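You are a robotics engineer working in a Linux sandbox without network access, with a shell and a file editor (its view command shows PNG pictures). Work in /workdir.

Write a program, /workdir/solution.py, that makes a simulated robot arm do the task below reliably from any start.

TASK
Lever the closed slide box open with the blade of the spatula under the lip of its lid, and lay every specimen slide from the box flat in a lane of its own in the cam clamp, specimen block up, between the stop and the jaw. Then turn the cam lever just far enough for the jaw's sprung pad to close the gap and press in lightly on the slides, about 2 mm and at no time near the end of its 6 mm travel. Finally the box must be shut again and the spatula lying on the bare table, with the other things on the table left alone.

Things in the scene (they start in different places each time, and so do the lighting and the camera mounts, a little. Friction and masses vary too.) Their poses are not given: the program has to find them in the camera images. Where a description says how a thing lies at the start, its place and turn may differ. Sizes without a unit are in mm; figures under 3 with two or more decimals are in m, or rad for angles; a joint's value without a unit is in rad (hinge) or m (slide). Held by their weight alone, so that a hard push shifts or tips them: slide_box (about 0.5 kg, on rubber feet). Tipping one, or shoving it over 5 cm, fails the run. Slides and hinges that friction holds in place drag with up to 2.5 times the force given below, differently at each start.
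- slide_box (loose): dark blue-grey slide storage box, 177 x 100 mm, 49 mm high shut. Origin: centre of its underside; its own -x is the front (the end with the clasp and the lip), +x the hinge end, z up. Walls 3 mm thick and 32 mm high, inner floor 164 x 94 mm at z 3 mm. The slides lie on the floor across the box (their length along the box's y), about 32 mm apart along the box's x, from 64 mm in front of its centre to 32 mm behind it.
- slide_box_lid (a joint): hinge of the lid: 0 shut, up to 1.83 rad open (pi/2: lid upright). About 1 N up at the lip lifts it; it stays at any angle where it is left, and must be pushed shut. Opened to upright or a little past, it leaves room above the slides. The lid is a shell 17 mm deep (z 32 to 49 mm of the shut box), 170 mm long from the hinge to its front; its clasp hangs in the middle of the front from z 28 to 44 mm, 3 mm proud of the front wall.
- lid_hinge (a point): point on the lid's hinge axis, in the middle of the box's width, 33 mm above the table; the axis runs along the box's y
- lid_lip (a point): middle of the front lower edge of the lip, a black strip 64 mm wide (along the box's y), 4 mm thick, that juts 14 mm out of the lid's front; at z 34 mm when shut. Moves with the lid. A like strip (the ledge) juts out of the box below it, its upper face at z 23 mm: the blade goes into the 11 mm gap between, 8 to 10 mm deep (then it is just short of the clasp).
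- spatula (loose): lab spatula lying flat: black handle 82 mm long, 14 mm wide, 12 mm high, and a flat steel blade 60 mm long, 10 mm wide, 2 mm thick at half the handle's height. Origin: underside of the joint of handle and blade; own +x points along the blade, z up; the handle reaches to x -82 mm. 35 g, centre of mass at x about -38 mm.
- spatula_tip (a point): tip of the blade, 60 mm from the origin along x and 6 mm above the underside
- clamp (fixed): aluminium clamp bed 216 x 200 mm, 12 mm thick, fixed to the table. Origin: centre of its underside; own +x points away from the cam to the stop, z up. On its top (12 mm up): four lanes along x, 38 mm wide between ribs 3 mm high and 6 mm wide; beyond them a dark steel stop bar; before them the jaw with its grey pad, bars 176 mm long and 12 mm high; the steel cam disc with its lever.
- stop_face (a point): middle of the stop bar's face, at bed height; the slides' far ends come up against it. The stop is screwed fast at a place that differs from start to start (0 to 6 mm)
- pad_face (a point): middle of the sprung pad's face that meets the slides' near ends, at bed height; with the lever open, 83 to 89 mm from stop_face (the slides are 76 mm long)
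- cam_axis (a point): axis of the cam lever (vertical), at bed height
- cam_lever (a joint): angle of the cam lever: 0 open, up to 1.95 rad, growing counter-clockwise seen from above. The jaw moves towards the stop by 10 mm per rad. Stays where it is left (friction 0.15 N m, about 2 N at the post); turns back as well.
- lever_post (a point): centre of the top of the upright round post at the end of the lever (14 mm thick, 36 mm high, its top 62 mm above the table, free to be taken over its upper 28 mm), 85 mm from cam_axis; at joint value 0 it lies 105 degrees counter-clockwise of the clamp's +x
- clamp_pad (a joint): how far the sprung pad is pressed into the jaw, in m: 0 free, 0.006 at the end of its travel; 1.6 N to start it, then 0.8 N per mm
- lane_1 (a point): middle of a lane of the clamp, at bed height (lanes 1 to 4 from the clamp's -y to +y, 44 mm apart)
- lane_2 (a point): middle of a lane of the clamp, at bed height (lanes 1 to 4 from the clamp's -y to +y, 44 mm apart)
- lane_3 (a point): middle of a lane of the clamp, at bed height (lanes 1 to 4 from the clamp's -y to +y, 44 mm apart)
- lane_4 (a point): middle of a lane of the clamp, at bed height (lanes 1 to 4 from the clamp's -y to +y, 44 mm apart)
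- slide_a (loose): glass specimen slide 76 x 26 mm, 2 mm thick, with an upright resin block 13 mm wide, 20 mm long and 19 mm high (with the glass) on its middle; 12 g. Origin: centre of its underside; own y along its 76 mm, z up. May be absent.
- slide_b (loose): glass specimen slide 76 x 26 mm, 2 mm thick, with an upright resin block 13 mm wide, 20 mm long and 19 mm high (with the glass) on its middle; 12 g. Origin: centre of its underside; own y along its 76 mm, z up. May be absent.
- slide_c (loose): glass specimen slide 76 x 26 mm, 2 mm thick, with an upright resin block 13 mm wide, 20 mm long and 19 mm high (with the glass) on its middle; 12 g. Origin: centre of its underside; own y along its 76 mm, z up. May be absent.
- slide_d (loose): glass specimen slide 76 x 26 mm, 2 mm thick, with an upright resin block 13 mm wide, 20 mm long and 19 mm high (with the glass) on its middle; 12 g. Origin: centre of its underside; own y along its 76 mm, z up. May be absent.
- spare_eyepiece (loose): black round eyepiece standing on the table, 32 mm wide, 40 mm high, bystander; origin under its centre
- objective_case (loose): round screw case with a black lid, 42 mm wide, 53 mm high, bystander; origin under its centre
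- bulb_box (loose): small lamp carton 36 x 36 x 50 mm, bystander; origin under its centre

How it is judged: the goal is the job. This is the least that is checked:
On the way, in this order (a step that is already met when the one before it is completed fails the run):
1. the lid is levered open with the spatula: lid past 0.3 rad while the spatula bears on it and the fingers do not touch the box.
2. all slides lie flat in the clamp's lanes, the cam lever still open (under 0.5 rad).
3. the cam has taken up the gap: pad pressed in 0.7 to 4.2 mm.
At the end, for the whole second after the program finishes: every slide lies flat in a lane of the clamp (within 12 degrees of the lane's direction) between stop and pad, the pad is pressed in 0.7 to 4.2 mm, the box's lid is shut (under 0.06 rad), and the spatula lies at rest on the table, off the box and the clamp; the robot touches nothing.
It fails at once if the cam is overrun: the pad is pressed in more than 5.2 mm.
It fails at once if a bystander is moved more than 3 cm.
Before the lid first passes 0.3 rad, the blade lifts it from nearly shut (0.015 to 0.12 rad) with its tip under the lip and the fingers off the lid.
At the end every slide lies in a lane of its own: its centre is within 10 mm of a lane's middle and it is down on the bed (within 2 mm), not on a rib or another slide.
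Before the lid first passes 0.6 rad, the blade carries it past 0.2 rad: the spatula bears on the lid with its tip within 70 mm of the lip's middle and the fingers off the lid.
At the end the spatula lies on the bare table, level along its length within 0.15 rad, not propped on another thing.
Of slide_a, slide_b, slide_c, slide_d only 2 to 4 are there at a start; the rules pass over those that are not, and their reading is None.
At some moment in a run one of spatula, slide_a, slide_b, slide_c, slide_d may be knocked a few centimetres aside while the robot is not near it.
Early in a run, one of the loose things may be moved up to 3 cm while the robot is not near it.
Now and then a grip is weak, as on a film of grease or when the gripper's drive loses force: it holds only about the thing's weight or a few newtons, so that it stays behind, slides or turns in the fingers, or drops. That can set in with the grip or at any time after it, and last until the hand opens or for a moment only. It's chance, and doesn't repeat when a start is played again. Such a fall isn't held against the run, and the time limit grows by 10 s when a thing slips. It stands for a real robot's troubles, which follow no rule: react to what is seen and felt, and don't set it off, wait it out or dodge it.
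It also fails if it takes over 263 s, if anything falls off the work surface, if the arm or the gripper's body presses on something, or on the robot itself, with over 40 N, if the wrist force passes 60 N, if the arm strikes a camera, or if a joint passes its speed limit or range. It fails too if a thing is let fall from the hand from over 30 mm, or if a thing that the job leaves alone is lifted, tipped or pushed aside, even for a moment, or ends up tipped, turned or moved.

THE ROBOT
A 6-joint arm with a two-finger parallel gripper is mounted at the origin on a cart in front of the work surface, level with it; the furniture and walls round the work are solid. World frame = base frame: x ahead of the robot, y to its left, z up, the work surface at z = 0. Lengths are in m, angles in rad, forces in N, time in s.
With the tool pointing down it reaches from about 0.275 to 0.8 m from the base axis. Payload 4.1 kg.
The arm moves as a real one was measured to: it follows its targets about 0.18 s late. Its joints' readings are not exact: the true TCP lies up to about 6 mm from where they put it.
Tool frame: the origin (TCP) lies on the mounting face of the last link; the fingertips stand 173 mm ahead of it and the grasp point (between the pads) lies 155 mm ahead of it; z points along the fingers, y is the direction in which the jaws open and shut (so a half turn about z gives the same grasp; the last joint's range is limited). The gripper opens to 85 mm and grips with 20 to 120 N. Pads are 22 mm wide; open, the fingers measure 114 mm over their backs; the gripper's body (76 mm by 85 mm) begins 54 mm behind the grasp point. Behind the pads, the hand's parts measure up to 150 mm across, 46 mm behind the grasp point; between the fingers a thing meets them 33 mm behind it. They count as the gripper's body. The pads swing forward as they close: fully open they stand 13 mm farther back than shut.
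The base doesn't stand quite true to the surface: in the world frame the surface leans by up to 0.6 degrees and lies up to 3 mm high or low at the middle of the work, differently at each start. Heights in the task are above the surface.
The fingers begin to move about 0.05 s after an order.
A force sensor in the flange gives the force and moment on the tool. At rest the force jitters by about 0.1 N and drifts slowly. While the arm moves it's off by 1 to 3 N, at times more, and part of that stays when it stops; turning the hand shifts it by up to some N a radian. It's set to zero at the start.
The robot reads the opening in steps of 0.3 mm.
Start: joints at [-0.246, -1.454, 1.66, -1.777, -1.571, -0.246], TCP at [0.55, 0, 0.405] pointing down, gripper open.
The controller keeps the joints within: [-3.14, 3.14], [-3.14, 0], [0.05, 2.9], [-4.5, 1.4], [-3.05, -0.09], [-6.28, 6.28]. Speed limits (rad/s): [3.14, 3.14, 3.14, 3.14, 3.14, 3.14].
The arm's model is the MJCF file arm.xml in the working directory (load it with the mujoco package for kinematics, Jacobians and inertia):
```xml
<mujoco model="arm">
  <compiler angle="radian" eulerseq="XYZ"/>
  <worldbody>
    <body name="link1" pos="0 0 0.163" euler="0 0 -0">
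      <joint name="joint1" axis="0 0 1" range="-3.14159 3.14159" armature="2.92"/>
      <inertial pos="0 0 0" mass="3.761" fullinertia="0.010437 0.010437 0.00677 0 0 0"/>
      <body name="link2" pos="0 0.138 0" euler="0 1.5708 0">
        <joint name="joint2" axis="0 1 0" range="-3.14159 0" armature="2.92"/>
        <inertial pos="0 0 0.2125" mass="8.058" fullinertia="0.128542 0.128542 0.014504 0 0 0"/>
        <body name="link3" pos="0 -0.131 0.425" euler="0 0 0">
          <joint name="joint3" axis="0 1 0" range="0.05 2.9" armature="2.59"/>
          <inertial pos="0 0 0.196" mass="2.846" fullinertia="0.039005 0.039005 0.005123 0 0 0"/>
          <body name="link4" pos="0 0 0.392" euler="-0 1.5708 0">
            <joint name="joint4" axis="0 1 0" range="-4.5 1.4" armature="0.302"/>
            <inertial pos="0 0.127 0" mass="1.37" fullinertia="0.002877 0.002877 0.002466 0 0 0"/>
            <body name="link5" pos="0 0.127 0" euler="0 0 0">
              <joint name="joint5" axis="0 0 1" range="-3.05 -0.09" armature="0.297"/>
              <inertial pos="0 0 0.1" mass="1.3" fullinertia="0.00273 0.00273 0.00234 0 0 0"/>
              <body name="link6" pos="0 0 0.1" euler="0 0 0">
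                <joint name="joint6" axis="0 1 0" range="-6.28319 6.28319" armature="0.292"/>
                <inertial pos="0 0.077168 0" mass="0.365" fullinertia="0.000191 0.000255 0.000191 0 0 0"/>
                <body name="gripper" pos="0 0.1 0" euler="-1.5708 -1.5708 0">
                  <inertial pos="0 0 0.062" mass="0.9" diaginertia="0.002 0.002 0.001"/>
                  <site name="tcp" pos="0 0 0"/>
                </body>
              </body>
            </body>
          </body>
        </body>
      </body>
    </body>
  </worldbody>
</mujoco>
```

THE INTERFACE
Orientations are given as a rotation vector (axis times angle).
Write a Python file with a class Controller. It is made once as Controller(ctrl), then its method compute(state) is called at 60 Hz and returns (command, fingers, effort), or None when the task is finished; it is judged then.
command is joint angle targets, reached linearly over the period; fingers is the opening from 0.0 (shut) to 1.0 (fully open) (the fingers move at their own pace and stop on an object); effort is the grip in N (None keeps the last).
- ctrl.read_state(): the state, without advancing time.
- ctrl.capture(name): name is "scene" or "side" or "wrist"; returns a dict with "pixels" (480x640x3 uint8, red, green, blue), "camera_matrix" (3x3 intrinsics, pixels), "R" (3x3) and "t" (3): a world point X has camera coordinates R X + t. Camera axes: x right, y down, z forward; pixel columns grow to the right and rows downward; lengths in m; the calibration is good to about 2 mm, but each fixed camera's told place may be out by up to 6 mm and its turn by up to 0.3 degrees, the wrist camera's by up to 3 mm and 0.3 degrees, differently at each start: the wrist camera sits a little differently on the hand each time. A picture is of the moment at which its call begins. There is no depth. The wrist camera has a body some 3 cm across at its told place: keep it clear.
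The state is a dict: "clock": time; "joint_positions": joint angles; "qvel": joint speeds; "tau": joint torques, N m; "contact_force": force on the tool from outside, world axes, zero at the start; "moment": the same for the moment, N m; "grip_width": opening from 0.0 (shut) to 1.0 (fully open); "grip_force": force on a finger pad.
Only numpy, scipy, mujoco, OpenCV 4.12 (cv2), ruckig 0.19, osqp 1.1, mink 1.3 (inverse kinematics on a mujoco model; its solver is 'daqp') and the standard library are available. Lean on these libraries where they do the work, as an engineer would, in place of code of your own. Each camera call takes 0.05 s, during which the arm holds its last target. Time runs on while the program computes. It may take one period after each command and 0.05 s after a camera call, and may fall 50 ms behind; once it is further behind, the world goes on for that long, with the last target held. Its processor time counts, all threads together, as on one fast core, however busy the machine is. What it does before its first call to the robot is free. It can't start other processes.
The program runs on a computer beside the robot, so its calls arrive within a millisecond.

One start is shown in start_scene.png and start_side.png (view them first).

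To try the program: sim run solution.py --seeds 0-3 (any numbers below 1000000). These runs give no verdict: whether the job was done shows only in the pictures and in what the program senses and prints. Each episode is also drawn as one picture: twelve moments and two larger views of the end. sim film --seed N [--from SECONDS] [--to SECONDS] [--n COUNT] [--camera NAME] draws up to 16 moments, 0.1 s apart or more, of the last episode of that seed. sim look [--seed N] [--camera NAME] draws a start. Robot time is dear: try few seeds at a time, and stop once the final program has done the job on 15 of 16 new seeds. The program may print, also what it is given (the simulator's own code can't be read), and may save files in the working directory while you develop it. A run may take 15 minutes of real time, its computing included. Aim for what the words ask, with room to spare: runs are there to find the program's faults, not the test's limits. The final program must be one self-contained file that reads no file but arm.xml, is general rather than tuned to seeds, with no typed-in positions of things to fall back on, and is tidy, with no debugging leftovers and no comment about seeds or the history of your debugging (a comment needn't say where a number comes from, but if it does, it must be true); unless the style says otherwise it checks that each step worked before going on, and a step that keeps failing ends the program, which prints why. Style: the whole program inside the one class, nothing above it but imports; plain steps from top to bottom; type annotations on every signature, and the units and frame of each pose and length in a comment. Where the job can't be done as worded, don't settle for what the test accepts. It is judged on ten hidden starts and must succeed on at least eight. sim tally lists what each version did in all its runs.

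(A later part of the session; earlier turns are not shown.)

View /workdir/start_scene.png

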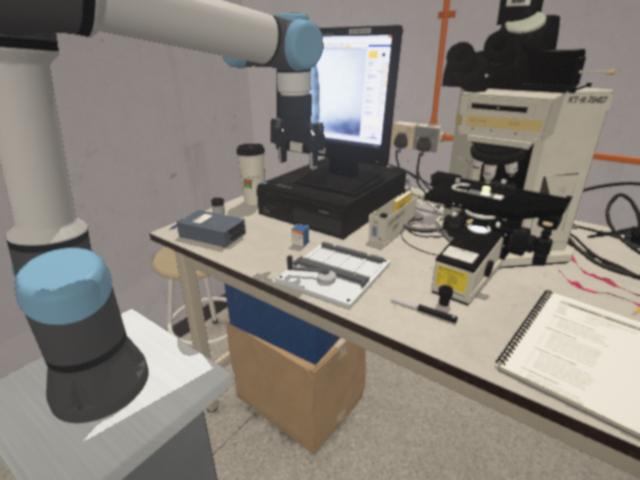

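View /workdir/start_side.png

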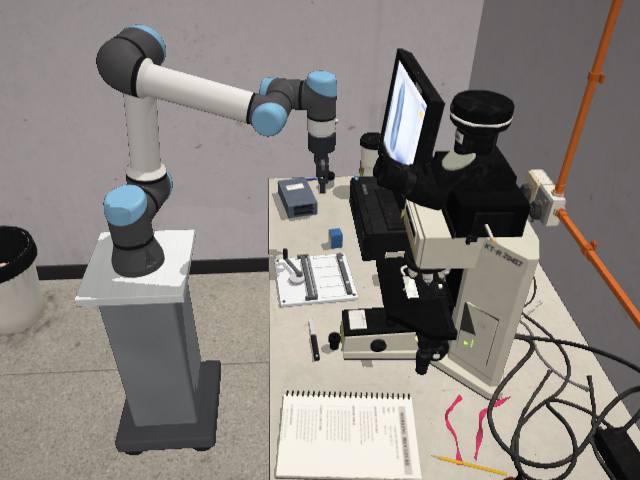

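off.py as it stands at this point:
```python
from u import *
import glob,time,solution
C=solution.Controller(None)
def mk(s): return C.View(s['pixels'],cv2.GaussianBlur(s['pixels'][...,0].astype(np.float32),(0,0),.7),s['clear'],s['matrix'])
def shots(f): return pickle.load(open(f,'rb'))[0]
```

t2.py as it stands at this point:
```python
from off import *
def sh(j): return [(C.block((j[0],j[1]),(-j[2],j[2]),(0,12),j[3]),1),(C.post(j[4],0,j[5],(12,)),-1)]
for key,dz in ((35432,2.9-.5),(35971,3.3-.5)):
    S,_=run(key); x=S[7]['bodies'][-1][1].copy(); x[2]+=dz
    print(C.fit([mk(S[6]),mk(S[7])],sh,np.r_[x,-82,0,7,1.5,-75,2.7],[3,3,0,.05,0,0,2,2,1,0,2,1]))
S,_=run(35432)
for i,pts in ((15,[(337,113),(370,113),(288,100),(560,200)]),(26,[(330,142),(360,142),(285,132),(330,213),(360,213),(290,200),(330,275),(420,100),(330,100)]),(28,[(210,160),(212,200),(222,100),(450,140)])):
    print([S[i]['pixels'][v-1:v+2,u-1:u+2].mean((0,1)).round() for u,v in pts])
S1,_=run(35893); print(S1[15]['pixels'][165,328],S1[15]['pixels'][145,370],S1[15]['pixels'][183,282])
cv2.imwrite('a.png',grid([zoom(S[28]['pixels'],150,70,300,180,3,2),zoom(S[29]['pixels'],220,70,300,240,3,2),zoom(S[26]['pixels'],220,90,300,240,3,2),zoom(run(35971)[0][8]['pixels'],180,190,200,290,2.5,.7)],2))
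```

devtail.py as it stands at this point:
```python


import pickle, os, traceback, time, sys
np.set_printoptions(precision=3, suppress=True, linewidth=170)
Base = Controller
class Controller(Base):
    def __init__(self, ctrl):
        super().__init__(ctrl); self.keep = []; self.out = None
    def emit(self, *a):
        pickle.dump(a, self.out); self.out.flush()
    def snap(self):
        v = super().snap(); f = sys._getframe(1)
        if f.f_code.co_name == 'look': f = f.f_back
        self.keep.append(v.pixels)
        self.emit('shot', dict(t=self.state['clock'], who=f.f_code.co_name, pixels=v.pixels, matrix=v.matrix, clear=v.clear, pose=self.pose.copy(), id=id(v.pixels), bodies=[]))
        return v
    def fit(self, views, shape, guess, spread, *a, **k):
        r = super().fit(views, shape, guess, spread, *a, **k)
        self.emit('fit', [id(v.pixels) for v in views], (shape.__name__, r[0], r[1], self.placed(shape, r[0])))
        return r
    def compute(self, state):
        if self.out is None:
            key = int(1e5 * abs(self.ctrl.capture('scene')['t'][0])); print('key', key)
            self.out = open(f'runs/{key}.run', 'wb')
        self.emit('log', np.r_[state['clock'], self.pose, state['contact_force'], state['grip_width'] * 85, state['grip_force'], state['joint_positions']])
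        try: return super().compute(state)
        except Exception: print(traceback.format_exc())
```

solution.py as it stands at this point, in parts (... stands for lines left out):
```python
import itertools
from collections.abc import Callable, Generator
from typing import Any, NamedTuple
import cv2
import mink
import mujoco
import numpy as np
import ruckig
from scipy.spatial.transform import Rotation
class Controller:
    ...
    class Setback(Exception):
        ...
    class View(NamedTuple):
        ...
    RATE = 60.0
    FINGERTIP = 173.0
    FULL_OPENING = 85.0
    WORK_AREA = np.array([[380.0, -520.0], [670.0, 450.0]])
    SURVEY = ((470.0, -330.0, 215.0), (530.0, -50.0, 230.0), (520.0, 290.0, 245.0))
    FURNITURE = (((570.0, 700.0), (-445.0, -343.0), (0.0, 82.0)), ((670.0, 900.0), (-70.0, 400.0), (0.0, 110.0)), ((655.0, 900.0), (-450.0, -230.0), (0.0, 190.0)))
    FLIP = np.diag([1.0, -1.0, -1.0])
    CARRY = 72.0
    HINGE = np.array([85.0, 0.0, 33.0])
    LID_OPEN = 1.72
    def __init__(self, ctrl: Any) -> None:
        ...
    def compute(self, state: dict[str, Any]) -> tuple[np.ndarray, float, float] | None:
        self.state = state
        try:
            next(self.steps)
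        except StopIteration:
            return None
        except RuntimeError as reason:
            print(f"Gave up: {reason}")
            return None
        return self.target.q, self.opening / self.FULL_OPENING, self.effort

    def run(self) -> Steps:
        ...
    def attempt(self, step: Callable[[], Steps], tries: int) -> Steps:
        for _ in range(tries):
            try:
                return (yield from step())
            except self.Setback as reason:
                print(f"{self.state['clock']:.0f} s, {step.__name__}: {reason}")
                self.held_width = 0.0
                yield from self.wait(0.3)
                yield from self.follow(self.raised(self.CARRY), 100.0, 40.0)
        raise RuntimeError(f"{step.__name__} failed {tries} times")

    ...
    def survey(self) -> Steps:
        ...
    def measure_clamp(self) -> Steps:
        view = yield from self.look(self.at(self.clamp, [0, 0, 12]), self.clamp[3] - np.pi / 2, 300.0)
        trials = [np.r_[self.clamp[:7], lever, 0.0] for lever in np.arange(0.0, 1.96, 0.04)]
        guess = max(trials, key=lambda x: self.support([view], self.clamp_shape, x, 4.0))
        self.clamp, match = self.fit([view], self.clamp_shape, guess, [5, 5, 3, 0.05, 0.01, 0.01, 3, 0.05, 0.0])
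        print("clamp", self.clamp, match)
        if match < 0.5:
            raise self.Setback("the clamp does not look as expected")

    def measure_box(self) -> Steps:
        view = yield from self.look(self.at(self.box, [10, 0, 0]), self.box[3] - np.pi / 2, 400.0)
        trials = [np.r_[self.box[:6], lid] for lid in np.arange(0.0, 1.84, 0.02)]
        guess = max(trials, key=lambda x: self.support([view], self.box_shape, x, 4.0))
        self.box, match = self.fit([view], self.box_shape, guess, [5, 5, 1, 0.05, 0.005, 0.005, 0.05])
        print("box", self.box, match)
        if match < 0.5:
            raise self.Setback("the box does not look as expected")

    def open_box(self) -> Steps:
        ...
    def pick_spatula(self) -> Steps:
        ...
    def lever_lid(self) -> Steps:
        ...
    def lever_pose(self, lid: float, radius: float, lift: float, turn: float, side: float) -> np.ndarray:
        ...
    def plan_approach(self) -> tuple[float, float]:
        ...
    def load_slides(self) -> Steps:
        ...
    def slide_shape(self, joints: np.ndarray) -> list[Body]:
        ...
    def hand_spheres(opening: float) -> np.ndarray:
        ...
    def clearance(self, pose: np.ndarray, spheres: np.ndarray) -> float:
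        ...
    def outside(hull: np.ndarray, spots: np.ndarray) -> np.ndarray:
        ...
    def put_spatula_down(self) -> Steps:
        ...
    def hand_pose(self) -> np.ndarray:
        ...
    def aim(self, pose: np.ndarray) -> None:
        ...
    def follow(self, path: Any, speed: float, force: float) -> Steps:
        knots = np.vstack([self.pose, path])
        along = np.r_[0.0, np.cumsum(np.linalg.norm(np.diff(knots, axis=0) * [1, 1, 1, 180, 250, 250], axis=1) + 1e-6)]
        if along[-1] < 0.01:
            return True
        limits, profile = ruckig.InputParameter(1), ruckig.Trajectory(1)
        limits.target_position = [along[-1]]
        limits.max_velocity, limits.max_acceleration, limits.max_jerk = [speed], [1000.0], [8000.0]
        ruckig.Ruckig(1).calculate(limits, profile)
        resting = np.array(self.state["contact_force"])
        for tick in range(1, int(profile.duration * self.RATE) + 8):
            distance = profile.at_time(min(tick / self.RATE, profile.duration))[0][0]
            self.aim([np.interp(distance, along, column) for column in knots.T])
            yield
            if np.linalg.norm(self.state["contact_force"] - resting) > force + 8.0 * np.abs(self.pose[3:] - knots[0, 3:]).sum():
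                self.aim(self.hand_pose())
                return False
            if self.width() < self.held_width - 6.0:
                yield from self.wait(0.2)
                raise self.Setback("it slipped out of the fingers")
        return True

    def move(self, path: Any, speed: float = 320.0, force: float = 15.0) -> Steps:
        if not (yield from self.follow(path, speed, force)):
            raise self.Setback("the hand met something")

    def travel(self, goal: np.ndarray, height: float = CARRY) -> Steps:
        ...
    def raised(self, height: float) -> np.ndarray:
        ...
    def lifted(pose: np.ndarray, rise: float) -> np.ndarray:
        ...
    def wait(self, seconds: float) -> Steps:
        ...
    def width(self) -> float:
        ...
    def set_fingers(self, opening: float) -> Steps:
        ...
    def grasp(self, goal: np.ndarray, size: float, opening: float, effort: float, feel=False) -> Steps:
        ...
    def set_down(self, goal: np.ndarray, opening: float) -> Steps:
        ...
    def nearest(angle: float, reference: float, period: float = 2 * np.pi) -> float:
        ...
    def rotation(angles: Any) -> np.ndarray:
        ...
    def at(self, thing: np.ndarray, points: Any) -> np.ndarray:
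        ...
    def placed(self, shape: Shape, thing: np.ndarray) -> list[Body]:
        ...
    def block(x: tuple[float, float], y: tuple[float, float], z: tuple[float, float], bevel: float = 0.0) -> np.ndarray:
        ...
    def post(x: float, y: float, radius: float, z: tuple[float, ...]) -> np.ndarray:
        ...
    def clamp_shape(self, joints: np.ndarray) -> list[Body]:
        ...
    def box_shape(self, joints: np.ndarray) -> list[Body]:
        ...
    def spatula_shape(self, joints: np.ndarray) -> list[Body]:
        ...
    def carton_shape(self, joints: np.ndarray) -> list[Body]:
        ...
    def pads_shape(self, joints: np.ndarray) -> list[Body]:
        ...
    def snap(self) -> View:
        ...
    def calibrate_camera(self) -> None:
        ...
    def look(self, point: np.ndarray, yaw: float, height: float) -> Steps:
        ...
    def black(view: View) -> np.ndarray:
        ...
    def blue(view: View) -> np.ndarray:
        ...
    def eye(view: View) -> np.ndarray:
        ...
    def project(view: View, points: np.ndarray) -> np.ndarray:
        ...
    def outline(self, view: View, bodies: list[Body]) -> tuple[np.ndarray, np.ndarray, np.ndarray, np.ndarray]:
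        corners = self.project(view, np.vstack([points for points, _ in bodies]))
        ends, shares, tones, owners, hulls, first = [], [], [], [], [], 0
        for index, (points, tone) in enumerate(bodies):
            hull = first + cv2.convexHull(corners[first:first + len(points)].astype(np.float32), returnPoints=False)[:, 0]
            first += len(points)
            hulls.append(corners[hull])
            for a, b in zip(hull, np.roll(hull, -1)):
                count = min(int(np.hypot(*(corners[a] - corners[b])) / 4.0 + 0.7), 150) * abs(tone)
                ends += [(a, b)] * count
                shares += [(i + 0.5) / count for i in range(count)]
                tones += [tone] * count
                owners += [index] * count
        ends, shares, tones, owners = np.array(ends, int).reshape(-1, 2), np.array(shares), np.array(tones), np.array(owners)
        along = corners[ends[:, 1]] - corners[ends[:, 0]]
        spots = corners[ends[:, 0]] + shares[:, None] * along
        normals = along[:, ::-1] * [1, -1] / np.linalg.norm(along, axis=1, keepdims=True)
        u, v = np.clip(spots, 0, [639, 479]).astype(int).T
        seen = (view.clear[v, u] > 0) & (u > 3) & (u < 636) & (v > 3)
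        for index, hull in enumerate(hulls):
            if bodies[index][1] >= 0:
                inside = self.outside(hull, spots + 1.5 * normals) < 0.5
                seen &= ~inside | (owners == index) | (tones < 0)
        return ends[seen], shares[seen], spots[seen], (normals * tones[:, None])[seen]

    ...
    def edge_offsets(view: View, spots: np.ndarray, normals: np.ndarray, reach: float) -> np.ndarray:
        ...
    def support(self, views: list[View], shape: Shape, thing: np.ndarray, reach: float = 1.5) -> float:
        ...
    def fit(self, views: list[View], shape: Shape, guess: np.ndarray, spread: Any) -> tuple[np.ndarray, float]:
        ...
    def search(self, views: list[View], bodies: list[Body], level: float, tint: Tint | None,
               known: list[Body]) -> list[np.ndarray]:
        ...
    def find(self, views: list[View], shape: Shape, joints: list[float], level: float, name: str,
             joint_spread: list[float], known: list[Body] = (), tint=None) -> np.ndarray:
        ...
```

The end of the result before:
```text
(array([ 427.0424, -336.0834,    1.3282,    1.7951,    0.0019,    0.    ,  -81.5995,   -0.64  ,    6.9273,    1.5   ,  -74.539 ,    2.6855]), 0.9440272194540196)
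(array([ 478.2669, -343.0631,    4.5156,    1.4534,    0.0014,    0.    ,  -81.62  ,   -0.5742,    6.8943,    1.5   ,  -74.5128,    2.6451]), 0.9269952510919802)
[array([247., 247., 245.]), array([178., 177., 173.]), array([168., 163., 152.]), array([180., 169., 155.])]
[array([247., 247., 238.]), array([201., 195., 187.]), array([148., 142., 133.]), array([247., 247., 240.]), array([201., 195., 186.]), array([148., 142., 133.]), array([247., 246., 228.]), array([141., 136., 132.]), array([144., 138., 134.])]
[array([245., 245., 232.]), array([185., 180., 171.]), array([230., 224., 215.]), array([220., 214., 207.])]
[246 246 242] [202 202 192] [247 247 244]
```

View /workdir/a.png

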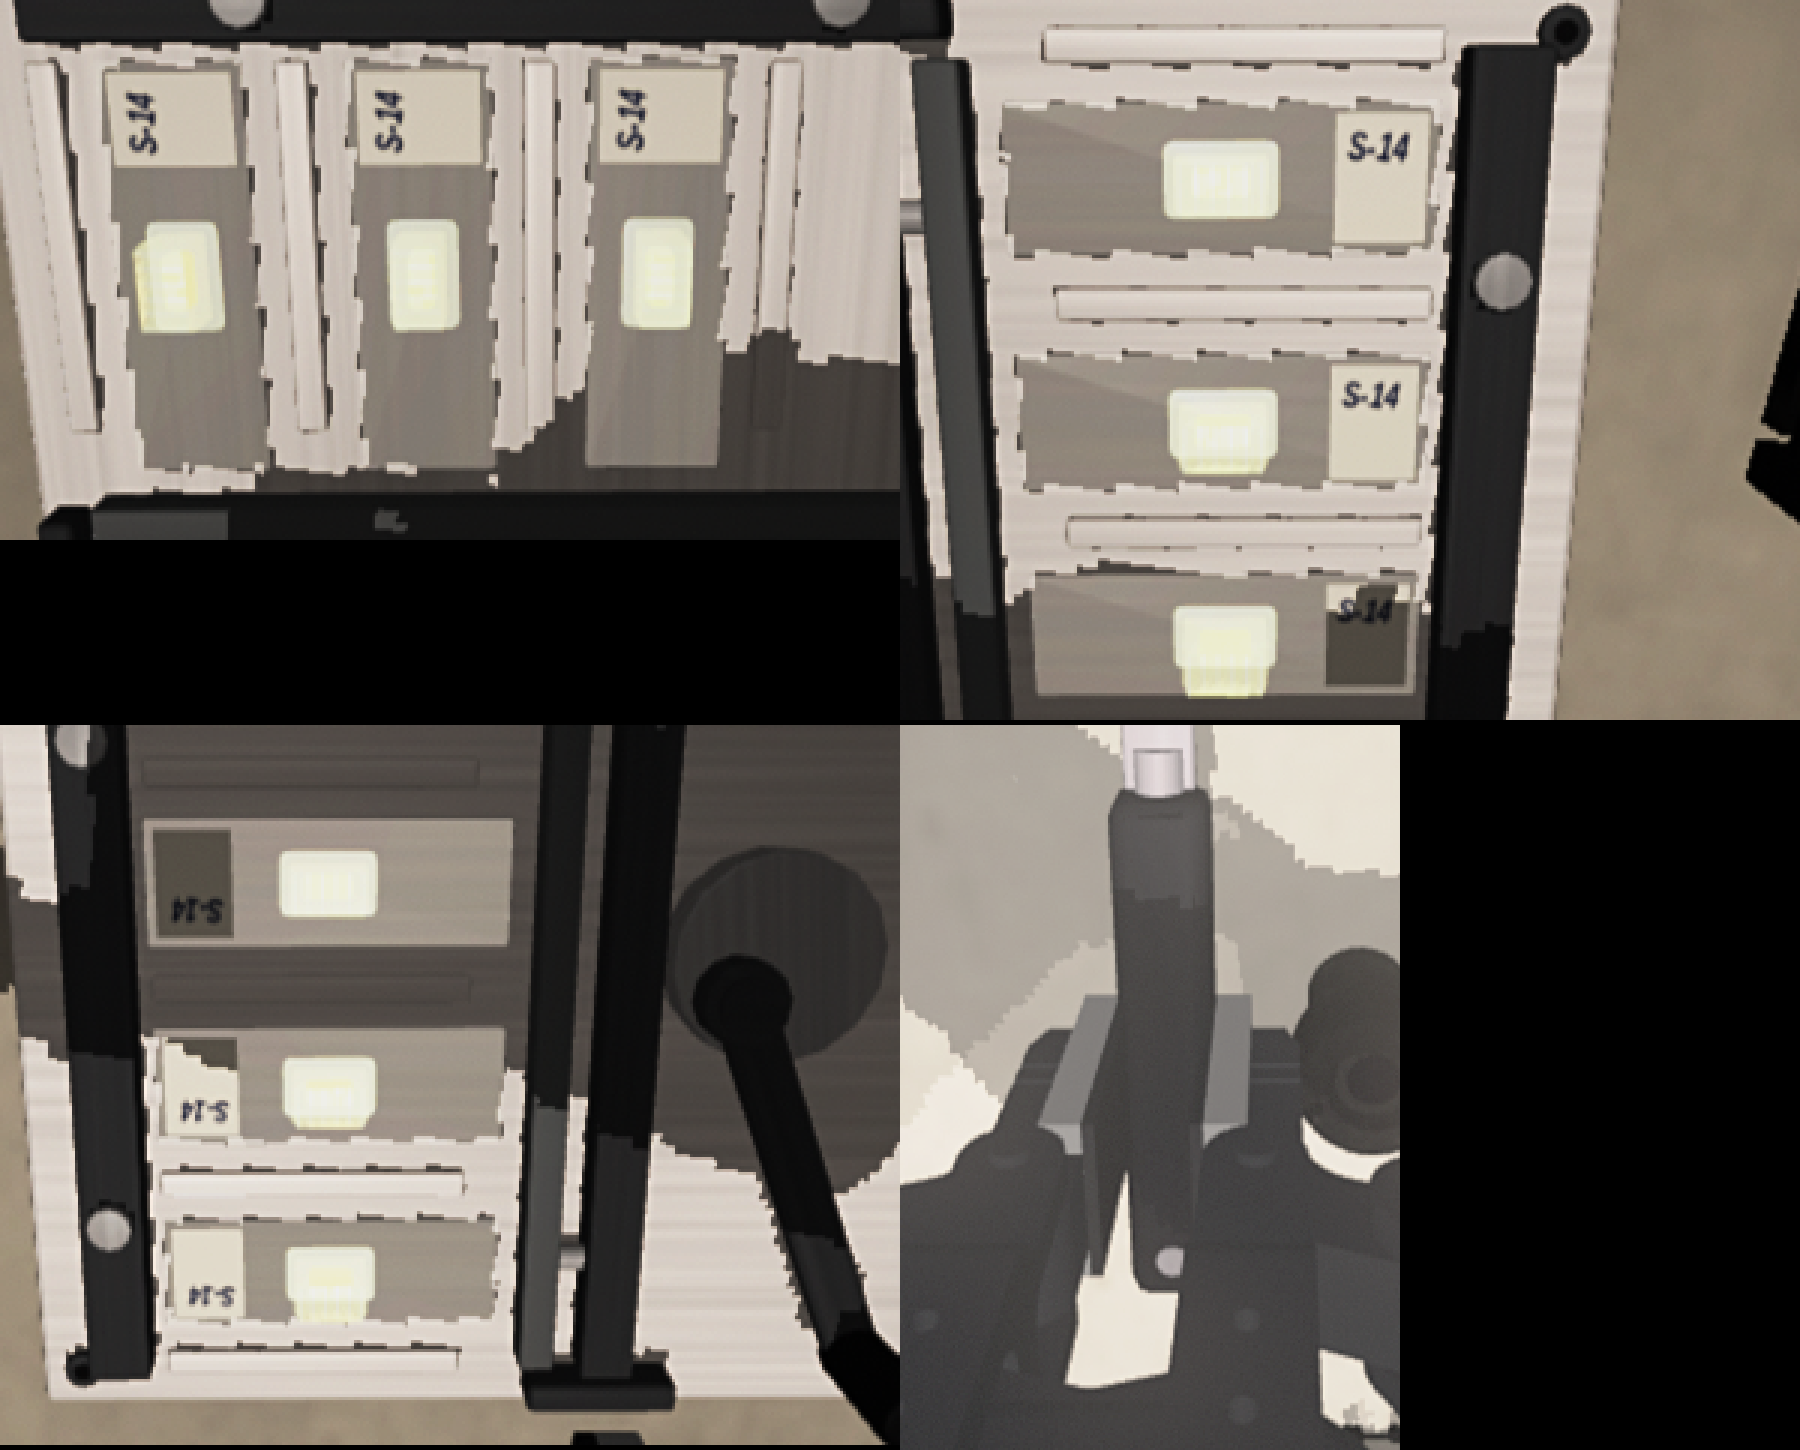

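```bash
cd /workdir; python3 - <<'E'
s=open('solution.py').read()
s=s.replace("""            if bodies[index][1] >= 0:
                inside = self.outside(hull, spots + 1.5 * normals) < 0.5
                seen &= ~inside | (owners == index) | (tones < 0)
""","""            inside = self.outside(hull, spots + 1.5 * normals) < 0.5
            seen &= ~inside | (owners == index) | (tones != bodies[index][1])
""").replace("(normals * tones[:, None])[seen]","(normals * np.sign(tones)[:, None])[seen]").replace(" * abs(tone)","")
open('solution.py','w').write(s)
E
cat > t2.py <<'E'
from off import *
def sh(j): return [(C.block((-j[5],j[5]),(-j[6],j[6]),(0,2)),-2),(C.block((-j[0],j[0]),(-j[1],j[1]),(2,j[2]),.8),-1),(C.block((-j[3],j[3]),(-j[4],j[4]),(2,j[7]),.5),-1)]
S,_=run(35432); ims=[]
for n,x,m,B in S[15]['bodies']:
    if m>.7:
        V=[mk(S[14]),mk(S[15])]
        r=C.fit(V[1:],sh,np.r_[x,6.5,10,10,5,8,13,38,19],[1,1,0,.05,0,0,.5,.5,4,1,1,.5,.5,1]); print(r)
        u=C.project(V[1],x[None,:3])[0].astype(int)-[40,30]; im=zoom(S[15]['pixels'],u[0],u[1],80,70,7,2.5)
        for p,_ in C.placed(sh,r[0]): cv2.polylines(im,[(cv2.convexHull(((C.project(V[1],p)-u+.5)*7-.5).astype(np.float32))*16).astype(np.int32)],1,(0,0,255),1,cv2.LINE_AA,4)
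        ims.append(im)
S,_=run(35893); ims.append(zoom(S[16]['pixels'],285,300,80,70,7,4));ims.append(zoom(S[12]['pixels'],385,220,80,70,7,4))
S,_=run(35432); ims.append(zoom(S[16]['pixels'],240,285,110,95,5,4))
cv2.imwrite('a.png',grid(ims,3))
E
python3 t2.py
```

View /workdir/a.png

```text
(array([480.782 , 237.2054,   7.9871,  -1.7848,   0.    ,   0.    ,   6.3938,  10.073 ,   5.3659,   4.8887,   8.    ,  13.8438,  38.0139,  18.9918]), 0.8676372913001671)
(array([505.1855, 330.2375,   8.0503,  -1.8279,   0.    ,   0.    ,   7.0626,   9.9786,   8.6519,   4.7578,   7.6783,  12.8082,  38.1117,  18.8716]), 0.9099607622886005)
(array([486.8667, 266.8673,   8.0546,  -1.8128,   0.    ,   0.    ,   6.7987,   9.953 ,   7.5148,   4.4528,   7.6   ,  12.9787,  37.9846,  18.8728]), 0.919763851450221)
```

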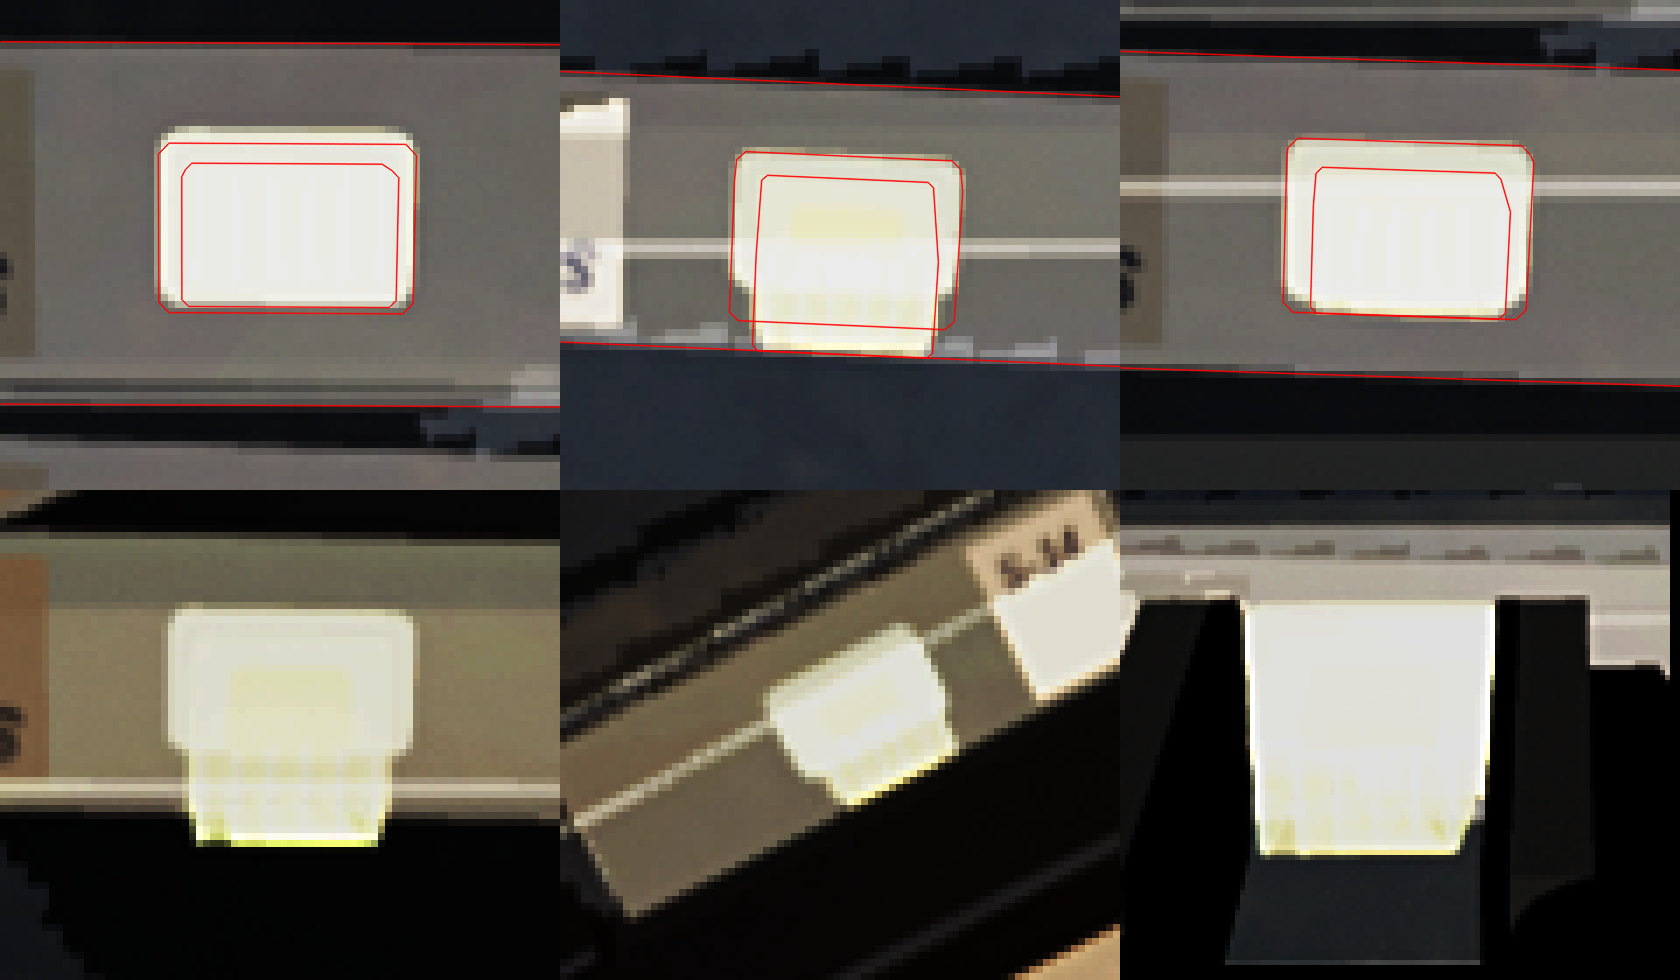

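```bash
cd /workdir; cp solution.py v1.py; cat > solution.py <<'E'
import itertools
from collections.abc import Callable, Generator, Sequence
from typing import Any, NamedTuple

import cv2
import mink
import mujoco
import numpy as np
import ruckig
from scipy.spatial.transform import Rotation


class Controller:
    """Levers the slide box open, clamps its slides and shuts it again.

    Lengths are in mm, angles in rad, forces in N and times in s.
    A pose is (x, y, z, yaw, pitch, roll), in the world frame unless a comment names another. A thing's pose is that
    of its origin in the task description, followed by its joint values if it has any.
    The hand's frame has its origin between the shut fingertips, x towards the camera, y along the jaws' travel and
    z towards the wrist, so a hand with no pitch and no roll points straight down.
    Every step is a generator that yields once per control period.
    """

    class Setback(Exception):
        """A step did not work; it may be tried again."""

    class View(NamedTuple):
        """One picture of the wrist camera."""

        pixels: np.ndarray  # red, green, blue
        red: np.ndarray  # smoothed red channel, in which edges are sought
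        clear: np.ndarray  # 1 where the hand hides nothing
        matrix: np.ndarray  # 3 x 4 projection from mm, world frame, to pixels

    Steps = Generator[None, None, Any]
    Body = tuple[np.ndarray, int]  # corners of a convex part (mm) and its tone against the surroundings
    Shape = Callable[[np.ndarray], list[Body]]  # joint values -> parts in the thing's own frame
    Tint = Callable[[View], np.ndarray]  # picture -> mask of the pixels that have a thing's colour
    DARK, LIGHT, EITHER = 1, -1, 0

    RATE = 60.0  # control periods per s
    FINGERTIP = 173.0  # mm from the TCP to the hand's origin
    FULL_OPENING = 85.0  # mm between the pads
    FLIP = np.diag([1.0, -1.0, -1.0])  # turns the hand's axes into the tool's

    # The fixed work cell, mm, world frame. Blocks are (x range, y range, z range).
    WORK_AREA = np.array([[380.0, -520.0], [670.0, 450.0]])  # corners of the part of the bench that is searched
    VIEWPOINTS = ((470.0, -330.0, 215.0), (530.0, -50.0, 235.0), (520.0, 290.0, 250.0))  # hand places that cover it
    FURNITURE = (((570, 700), (-445, -343), (0, 82)),  # the microscope's base
                 ((655, 900), (-450, -230), (0, 190)),  # the microscope's stage
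                 ((670, 900), (-70, 400), (0, 110)))  # the computer
    OFF_TABLE = (((0, 388), (-900, 900), (0, 12)),  # beyond the bench's front edge
                 ((388, 900), (-900, -515), (0, 12)))  # the notebook
    CARRY = 72.0  # mm, world z of the hand at which a held thing passes over all that stands on the bench

    HINGE = np.array([85.0, 0.0, 33.0])  # mm, box frame
    LID_OPEN, LID_OPEN_ENOUGH, LID_SHUT = 1.72, 1.58, 0.025  # rad
    CAM_AXIS = np.array([-43.0, 0.0, 0.0])  # mm, clamp frame
    LEVER_ZERO = np.radians(105.0)  # rad, clamp frame
    JAW_RATE = 10.0  # mm per rad of the lever
    PAD_FACE = -4.0  # mm, clamp frame x, with the lever at 0
    BED = 12.0  # mm, clamp frame z
    LANES = (66.0, 22.0, -22.0, -66.0)  # mm, clamp frame y
    PRESS = 2.0  # mm that the pad is to be pressed in
    SLIDE_LENGTH = 76.0  # mm
    HANDLE, BLOCK = 14.0, 20.0  # mm between the pads on the spatula's handle and on a slide's block

    def __init__(self, ctrl: Any) -> None:
        cv2.setNumThreads(1)
        self.ctrl = ctrl
        model = mujoco.MjModel.from_xml_path("arm.xml")
        self.target, self.actual = mink.Configuration(model), mink.Configuration(model)
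        self.task = mink.FrameTask("tcp", "site", position_cost=1.0, orientation_cost=1.0)
        self.state: dict[str, Any] = {}
        self.pose = np.zeros(6)  # commanded pose of the hand
        self.opening = self.FULL_OPENING  # mm, commanded
        self.effort = 20.0  # N
        self.held = 0.0  # mm, width of the thing in the fingers; 0 for none
        self.rest = np.zeros(6)  # hand pose at which the held thing can be laid down
        self.camera_shift = np.zeros(3)  # mm, hand frame: true less told place of the camera
        self.camera_place = np.zeros(3)  # mm, hand frame
        self.clamp = np.zeros(9)  # pose, stop face (mm, clamp frame x), lever (rad), pad (mm pressed in)
        self.box = np.zeros(7)  # pose, lid (rad)
        self.spatula = np.zeros(6)  # pose in which it was last seen or laid down
        self.home = np.zeros(6)  # pose in which the spatula first lay
        self.in_hand = np.zeros(3)  # mm, hand frame: origin of the held spatula
        self.bystanders: dict[str, list[Controller.Body]] = {}  # mm, world frame
        self.lid_touched = False
        self.spatula_stowed = True
        self.slide_count = 0
        self.filled: set[float] = set()  # lanes (mm, clamp frame y) in which a slide lies well
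        self.steps = self.run()

    def compute(self, state: dict[str, Any]) -> tuple[np.ndarray, float, float] | None:
        """Advances the job by one control period."""
        self.state = state
        try:
            next(self.steps)
        except StopIteration:
            return None
        except RuntimeError as reason:
            print(f"Gave up: {reason}")
            return None
        return self.target.q, self.opening / self.FULL_OPENING, self.effort

    # ---------------------------------------------------------------- the job

    def run(self) -> Steps:
        """The job from top to bottom."""
        self.target.update(np.array(self.state["joint_positions"]))
        self.pose = self.hand_pose()
        yield from self.attempt(self.survey, 3)
        yield from self.attempt(self.open_box, 6)
        if not self.spatula_stowed:
            yield from self.attempt(self.stow_spatula, 4)
        yield from self.attempt(self.load_slides, 7)
        yield from self.attempt(self.close_cam, 4)
        yield from self.attempt(self.shut_box, 3)
        yield from self.attempt(self.stow_spatula, 4)
        yield from self.attempt(self.close_cam, 4)  # only looks, unless something was disturbed meanwhile
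        print(f"Done: {self.slide_count} slides clamped, pad pressed in {self.clamp[8]:.1f} mm, "
              f"lid at {self.box[6]:.3f} rad, spatula on the table")

    def attempt(self, step: Callable[[], Steps], tries: int) -> Steps:
        """Runs a step until it works, clearing the hand after each setback."""
        for count in range(tries):
            try:
                if count:
                    yield from self.recover()
                return (yield from step())
            except self.Setback as reason:
                failure = f"{step.__name__}: {reason}"
                print(f"{self.state['clock']:.0f} s, {failure}")
        raise RuntimeError(f"{failure} ({tries} tries)")

    def recover(self) -> Steps:
        """Lifts the hand clear and lays down whatever it still holds."""
        yield from self.wait(0.3)
        if self.held:
            yield from self.lay_down(self.rest, self.CARRY + 40.0)
        yield from self.rise(self.CARRY)

    def survey(self) -> Steps:
        """Calibrates the camera and finds everything on the bench."""
        yield from self.calibrate_camera()
        views = yield from self.sweep()
        clamp = self.find(views, self.clamp_shape, 24.0, joints=(82.0, 0.1, 0.0), play=(3.0, 0.0, 0.0))
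        box = self.find(views, self.box_shape, 49.0, joints=(0.0,), play=(0.0,))
        if clamp is None or box is None:
            raise self.Setback("the clamp or the box is not in sight")
        self.clamp, self.box = clamp, box
        spatula = self.find_spatula(views)
        if spatula is None:
            raise self.Setback("the spatula is not in sight")
        self.spatula = spatula
        self.note_bystanders(views)
        yield from self.measure_clamp()

    def open_box(self) -> Steps:
        """Takes the spatula, levers the lid past upright and lays the spatula down again."""
        if self.lid_touched and self.box[6] < self.LID_OPEN_ENOUGH:
            yield from self.measure_box()
        if self.box[6] >= self.LID_OPEN_ENOUGH:
            return
        yield from self.locate_spatula()
        if not self.lies_flat(self.spatula):
            yield from self.move_spatula()
            yield from self.locate_spatula()
        yield from self.pick_spatula()
        seat = yield from self.spatula_seat()
        if abs(seat[0]) > 3.0 or abs(seat[4]) > 0.05:
            raise self.Setback("the spatula sits badly in the fingers")
        if self.box[6] < 0.1:
            yield from self.measure_shut_box()
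        firm = yield from self.lever_lid(seat)
        yield from self.lay_spatula_down(self.CARRY if firm else self.CARRY + 55.0)
        yield from self.measure_box()
        if self.box[6] < self.LID_OPEN_ENOUGH:
            self.lid_touched = False
            raise self.Setback(f"the lid came up to {self.box[6]:.2f} rad only")

    def stow_spatula(self) -> Steps:
        """Makes sure that the spatula lies on the bare table."""
        for _ in range(2):
            yield from self.locate_spatula()
            room = self.clearance([self.spatula], self.spatula_spheres(), self.obstacles() + self.not_bare_table())
            if self.lies_flat(self.spatula) and room[0] > 0.0:
                return
            yield from self.move_spatula()
        raise self.Setback("the spatula does not come to lie on the bare table")

    def load_slides(self) -> Steps:
        """Moves slides into free lanes until the box is empty and every slide seen so far lies in a lane."""
        loose = (yield from self.inspect_clamp()) if self.slide_count else []
        for _ in range(10):
            if not loose and self.box[6] >= self.LID_OPEN_ENOUGH:
                loose = yield from self.inspect_box()
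                self.slide_count = max(self.slide_count, len(loose) + len(self.filled))
            if not self.slide_count:
                raise self.Setback("no slide is to be seen in the box")
            if not loose and len(self.filled) >= self.slide_count:
                return
            yield from self.transfer(loose[0] if loose else (yield from self.seek_slide()))
            loose = yield from self.inspect_clamp()
        raise self.Setback("the slides do not stay in their lanes")

    def close_cam(self) -> Steps:
        """Turns the cam until the pad is seen to be pressed in as wanted on all the slides."""
        for _ in range(5):
            yield from self.inspect_clamp()
            lever, pad = self.clamp[7:]
            if len(self.filled) < self.slide_count:
                if lever > 0.4:
                    yield from self.turn_cam(0.1)
                yield from self.load_slides()
            elif abs(pad - self.PRESS) > 0.6:
                pressed = pad if pad > 0.5 else self.overlap(self.clamp)
                yield from self.turn_cam(lever + (self.PRESS - pressed) / self.JAW_RATE)
            else:
                return
        raise self.Setback(f"the pad is pressed in {self.clamp[8]:.1f} mm")

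    def shut_box(self) -> Steps:
        """Pushes the lid over from behind with the shut fingertips and presses it home."""
        arc = []
        for lid in np.linspace(self.box[6] + 0.15, 0.0, 60):
            touch = self.HINGE + self.rotation([0, lid, 0]) @ [-150.0, 0.0, 16.0]  # mm, box frame: on the lid's top
            arc.append(np.r_[self.at(self.box, touch + [11.0, 0.0, 0.0]), self.box[3] + np.pi, 0.0, 0.0])
        self.opening, self.effort = 0.0, 20.0
        yield from self.travel(arc[0], 240.0)
        yield from self.move(arc[:-2], 130.0, 12.0)
        yield from self.move(self.lifted(arc[-1], 3.0), 30.0, 12.0)
        yield from self.feel_down(6.0, 7.0)
        yield from self.measure_box()
        if self.box[6] > self.LID_SHUT:
            raise self.Setback(f"the lid still stands at {self.box[6]:.2f} rad")

    # ---------------------------------------------------------------- the spatula and the lid

    def locate_spatula(self) -> Steps:
        """Measures the spatula's pose from close by, searching the bench if it has gone from its place."""
        for _ in range(2):
            first = yield from self.look(self.at(self.spatula, [-20, 0, 6]), self.spatula[3], 290.0)
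            spatula = self.find_spatula([first])
            if spatula is not None:
                break
            spatula = self.find_spatula((yield from self.sweep()))
            if spatula is None:
                raise self.Setback("the spatula is not in sight")
            self.spatula = spatula
        second = yield from self.look(self.at(spatula, [-45, 25, 6]), spatula[3], 240.0)
        self.spatula, match = self.fit([first, second], self.spatula_shape, spatula, [10, 10, 10, 0.1, 0.05, 0])
        print("#spatula", self.spatula, match)
        if match < 0.5:
            raise self.Setback("the spatula does not look as expected")
        self.note_bystanders([first, second])
        if not self.home.any():
            self.home = self.spatula.copy()

    def lies_flat(self, spatula: np.ndarray) -> bool:
        """Whether a spatula in this pose lies level at the height of the table."""
        return abs(spatula[2] - self.home[2]) < 6.0 and abs(spatula[4]) < 0.06

    def pick_spatula(self) -> Steps:
        """Grips the handle near the centre of mass, leaning the hand if something stands close beside it."""
        options = list(itertools.product(np.arange(-54.0, -27.0, 4.0), np.linspace(-0.35, 0.35, 15)))  # mm along, lean
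        poses = [np.r_[self.at(self.spatula, [along, 0, 19.0 * abs(lean)]), self.spatula[3:5], lean]
                 for along, lean in options]
        spheres = self.hand_spheres(self.HANDLE + 10.0)
        room = self.clearance(poses, spheres[spheres[:, 2] > 20.0], self.obstacles() + self.box_parts())
        best = self.roomiest(room, [12.0 * abs(lean) + 0.1 * abs(along + 38.0) for along, lean in options], 8.0)
        along, lean = options[best]
        print("#pick", along, lean, room[best])
        self.in_hand = np.array([-along, 0.0, -1.2 - 14.0 * abs(lean)])
        self.rest = self.resting_place()
        self.spatula_stowed = False
        yield from self.grasp(poses[best], self.HANDLE, 80.0, 1.7)

    def resting_place(self) -> np.ndarray:
        """Hand pose that lays the held spatula on a free patch of table near its first place."""
        shifts = np.array(list(itertools.product(range(-50, 51, 10), range(-50, 51, 10), (0,))), float)  # mm
        poses = [np.r_[self.at(self.home, -self.in_hand) + shift, self.home[3], 0.0, 0.0] for shift in shifts]
        spatula = self.spatula_spheres() + np.r_[self.in_hand, 0.0]
        room = np.minimum(self.clearance(poses, spatula, self.obstacles() + self.not_bare_table()),
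                          3.0 * self.clearance(poses, self.hand_spheres(self.HANDLE + 10.0), self.obstacles()))
        return poses[self.roomiest(room, 0.2 * np.linalg.norm(shifts, axis=1), 45.0)]

    def lay_spatula_down(self, height: float) -> Steps:
        """Carries the spatula at this height (mm, world z) to its resting place."""
        yield from self.lay_down(self.rest, height)
        self.spatula = np.r_[self.at(self.rest, self.in_hand), self.rest[3:]]
        self.spatula_stowed = True

    def move_spatula(self) -> Steps:
        """Takes the spatula from where it was last seen to its resting place."""
        yield from self.pick_spatula()
        yield from self.lay_spatula_down(self.CARRY + 30.0)

    def spatula_seat(self) -> Steps:
        """Returns how far the held spatula is seen to be off its place in the fingers: a pose in the hand's frame."""
        yield from self.wait(0.15)
        view = self.snap()
        view.clear[:292], view.clear[375:440, 255:325] = 1, 1
        hand = np.vstack([np.c_[self.rotation(self.pose[3:]), self.pose[:3]], [0, 0, 0, 1]])
        seat, match = self.fit([view._replace(matrix=view.matrix @ hand)], self.held_spatula_shape, np.zeros(6),
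                               [5, 1, 0, 0.02, 0.2, 0])
        print("#seat", seat, match, self.state["grip_force"])
        return seat

    def spatula_is_firm(self, seat: np.ndarray) -> Steps:
        """Whether the grip is strong and the spatula still sits as it did (pose in the hand's frame)."""
        change = (yield from self.spatula_seat()) - seat
        firm = abs(change[0]) < 1.5 and abs(change[4]) < 0.025 and self.state["grip_force"] > 0.3 * self.effort
        if not firm:
            print(f"{self.state['clock']:.0f} s, the grip on the spatula has given way")
        return firm

    def lever_lid(self, seat: np.ndarray) -> Steps:
        """Slips the blade under the lip and carries the lip round the hinge; returns whether the grip held."""
        start = self.box[6]
        drop = -4.5 if start < 0.1 else -8.0  # mm, lid frame z: the blade's middle below its place when bearing
        turn, side = self.plan_approach(drop)
        outside = self.blade_pose(start, 192.0, drop, turn, side)
        yield from self.travel(self.lifted(outside, 14.0), self.CARRY + 5.0)
        firm = yield from self.spatula_is_firm(seat)
        if not firm:
            return False
        yield from self.move(outside, 40.0, 6.0)
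        self.lid_touched = True
        free = yield from self.follow(self.blade_pose(start, self.bearing(start), drop, turn, side), 25.0, 5.0)
        stops = [start] + [lid for lid in (0.25, 0.65, 1.15, self.LID_OPEN) if lid > start + 0.1]
        for begin, end in itertools.pairwise(stops):
            if free and firm:
                arc = [self.blade_pose(lid, self.bearing(lid), 0.0, turn, side) for lid in np.linspace(begin, end, 15)]
                free = yield from self.follow(arc, 45.0 if begin < 0.2 else 100.0, 9.0)
                firm = yield from self.spatula_is_firm(seat)
        yield from self.follow(self.pose + np.r_[self.rotation(self.box[3:6]) @ [-20.0, 0, 0], 0, 0, 0], 80.0, 20.0)
        return firm and free

    @staticmethod
    def bearing(lid: float) -> float:
        """Distance (mm) from the hinge at which the blade's tip bears on the lip, between its edge and the clasp."""
        return float(np.interp(lid, [0.0, 0.2, 0.6], [175.0, 175.5, 178.5]))

    def blade_pose(self, lid: float, radius: float, drop: float, turn: float, side: float) -> np.ndarray:
        """Hand pose that puts the level blade's leading corner at (-radius, side, drop), mm from the hinge in the
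        frame of a lid opened by `lid`, with the blade turned by `turn` from the box's x."""
        corner = self.HINGE + self.rotation([0, lid, 0]) @ [-radius, side, drop]  # mm, box frame
        tip = self.at(self.box, corner - [5.0 * abs(np.sin(turn)), 0.0, 0.0])  # mm, world frame
        yaw = self.box[3] + turn
        return np.r_[tip - self.rotation([yaw, 0, 0]) @ (self.in_hand + [60.0, 0.0, 6.0]), yaw, 0.0, 0.0]

    def plan_approach(self, drop: float) -> tuple[float, float]:
        """Turn (rad) and place along the lip (mm, box frame y) of the straightest approach that has room."""
        options = list(itertools.product(np.radians(np.arange(-65, 66, 5)), (-20.0, -10.0, 0.0, 10.0, 20.0)))
        spheres = np.vstack([self.hand_spheres(self.HANDLE), self.spatula_spheres() + np.r_[self.in_hand, 0.0]])
        room = np.min([self.clearance([self.blade_pose(self.box[6], radius, drop, *option) for option in options],
                                      spheres, self.obstacles()) for radius in (175.0, 195.0)], axis=0)
        best = self.roomiest(room, [8.0 * abs(turn) + 0.1 * abs(side) for turn, side in options], 14.0)
        print("#approach", options[best], room[best])
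        return options[best]

    def measure_shut_box(self) -> Steps:
        """Measures the shut box and what stands before it, just before the blade goes in."""
        view = yield from self.look(self.at(self.box, [-45, 0, 40]), self.box[3] - np.pi / 2, 260.0)
        box = self.find([view], self.box_shape, 49.0, joints=(0.0,), play=(0.02,))
        if box is None:
            raise self.Setback("the box is not in sight")
        self.box, match = self.fit([view], self.box_shape, np.r_[box[:6], self.box[6]],
                                   [5, 5, 3, 0.05, 0.007, 0.007, 0.02 * (self.box[6] > 0.0)])
        print("#shut box", self.box, match)
        self.note_bystanders([view])

    def measure_box(self) -> Steps:
        """Measures the box and its lid's angle from high above."""
        view = yield from self.look(self.at(self.box, [10, 0, 0]), self.box[3] - np.pi / 2, 400.0)
        lids = np.arange(0.0, 1.84, 0.02)
        lid = lids[np.argmax([self.support([view], self.box_shape, np.r_[self.box[:6], a], 4.0) for a in lids])]
        box, match = self.fit([view], self.box_shape, np.r_[self.box[:6], lid], [5, 5, 0.3, 0.05, 0.002, 0.002, 0.05])
        print("#box", box, match)
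        if match < 0.55:
            raise self.Setback("the box does not look as expected")
        self.box = np.r_[box[:6], box[6] if box[6] > 0.012 else 0.0]

    # ---------------------------------------------------------------- the slides and the clamp

    def inspect_box(self) -> Steps:
        """Returns the poses of the slides in the open box, the foremost first."""
        view = yield from self.look(self.at(self.box, [-20, 0, 10]), self.box[3] + np.pi, 245.0)
        slides = self.find_slides(view, self.box[2] + 3.0)
        places = [self.within(self.box, slide[:3]) for slide in slides]  # mm, box frame
        print("#in box", np.array(places).round(1).tolist())
        order = np.argsort([place[0] for place in places])
        return [slides[i] for i in order if abs(places[i][0]) < 85.0 and abs(places[i][1]) < 50.0]

    def inspect_clamp(self) -> Steps:
        """Notes the lanes in which a slide lies well; returns the poses of the other slides in sight."""
        view = yield from self.measure_clamp()
        self.filled, strays = set(), []
        for slide in self.find_slides(view, self.clamp[2] + self.BED):
            x, y, _ = self.within(self.clamp, slide[:3])
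            lane = self.LANES[np.argmin(np.abs(np.subtract(self.LANES, y)))]
            askew = abs(self.nearest(slide[3] - self.clamp[3] - np.pi / 2, 0.0, np.pi))  # rad
            print("#on clamp", round(x - self.lane_middle(), 1), round(y - lane, 1), round(askew, 3))
            end_room = max((self.clamp[6] - self.pad_face(self.clamp) - self.SLIDE_LENGTH) / 2, 0.0)  # mm
            if abs(y - lane) + 33.0 * askew < 7.0 and askew < 0.14 and abs(x - self.lane_middle()) < end_room + 2.0:
                self.filled.add(lane)
            else:
                strays.append(slide)
        return strays

    def seek_slide(self) -> Steps:
        """Searches the way from the box to the clamp for a dropped slide and returns its rough pose."""
        ends = np.array([self.at(self.box, [-90, 0, 0]), self.at(self.clamp, [30, 60, 0])])  # mm, world frame
        for share in (0.5, 0.1, 0.9):
            point = ends[0] + share * (ends[1] - ends[0])
            view = yield from self.look(point, self.box[3] + np.pi, 290.0)
            for slide in self.find_slides(view, point[2] + 8.0):
                x, y, _ = self.within(self.clamp, slide[:3])
                if all(np.hypot(x - self.lane_middle(), y - lane) > 14.0 for lane in self.filled):
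                    return slide
        raise self.Setback("a slide is missing")

    def transfer(self, slide: np.ndarray) -> Steps:
        """Takes the slide in this pose by the ends of its block and lays it in a free lane."""
        x, y, _ = self.within(self.box, slide[:3])
        in_box = abs(x) < 76.0 and abs(y) < 25.0
        if not in_box:
            slide = yield from self.measure_slide(slide)
        yaw = self.nearest(slide[3], self.box[3] + np.pi, np.pi)
        pitches = np.linspace(0.0, 0.45, 7)  # leaning the hand keeps it off the lid
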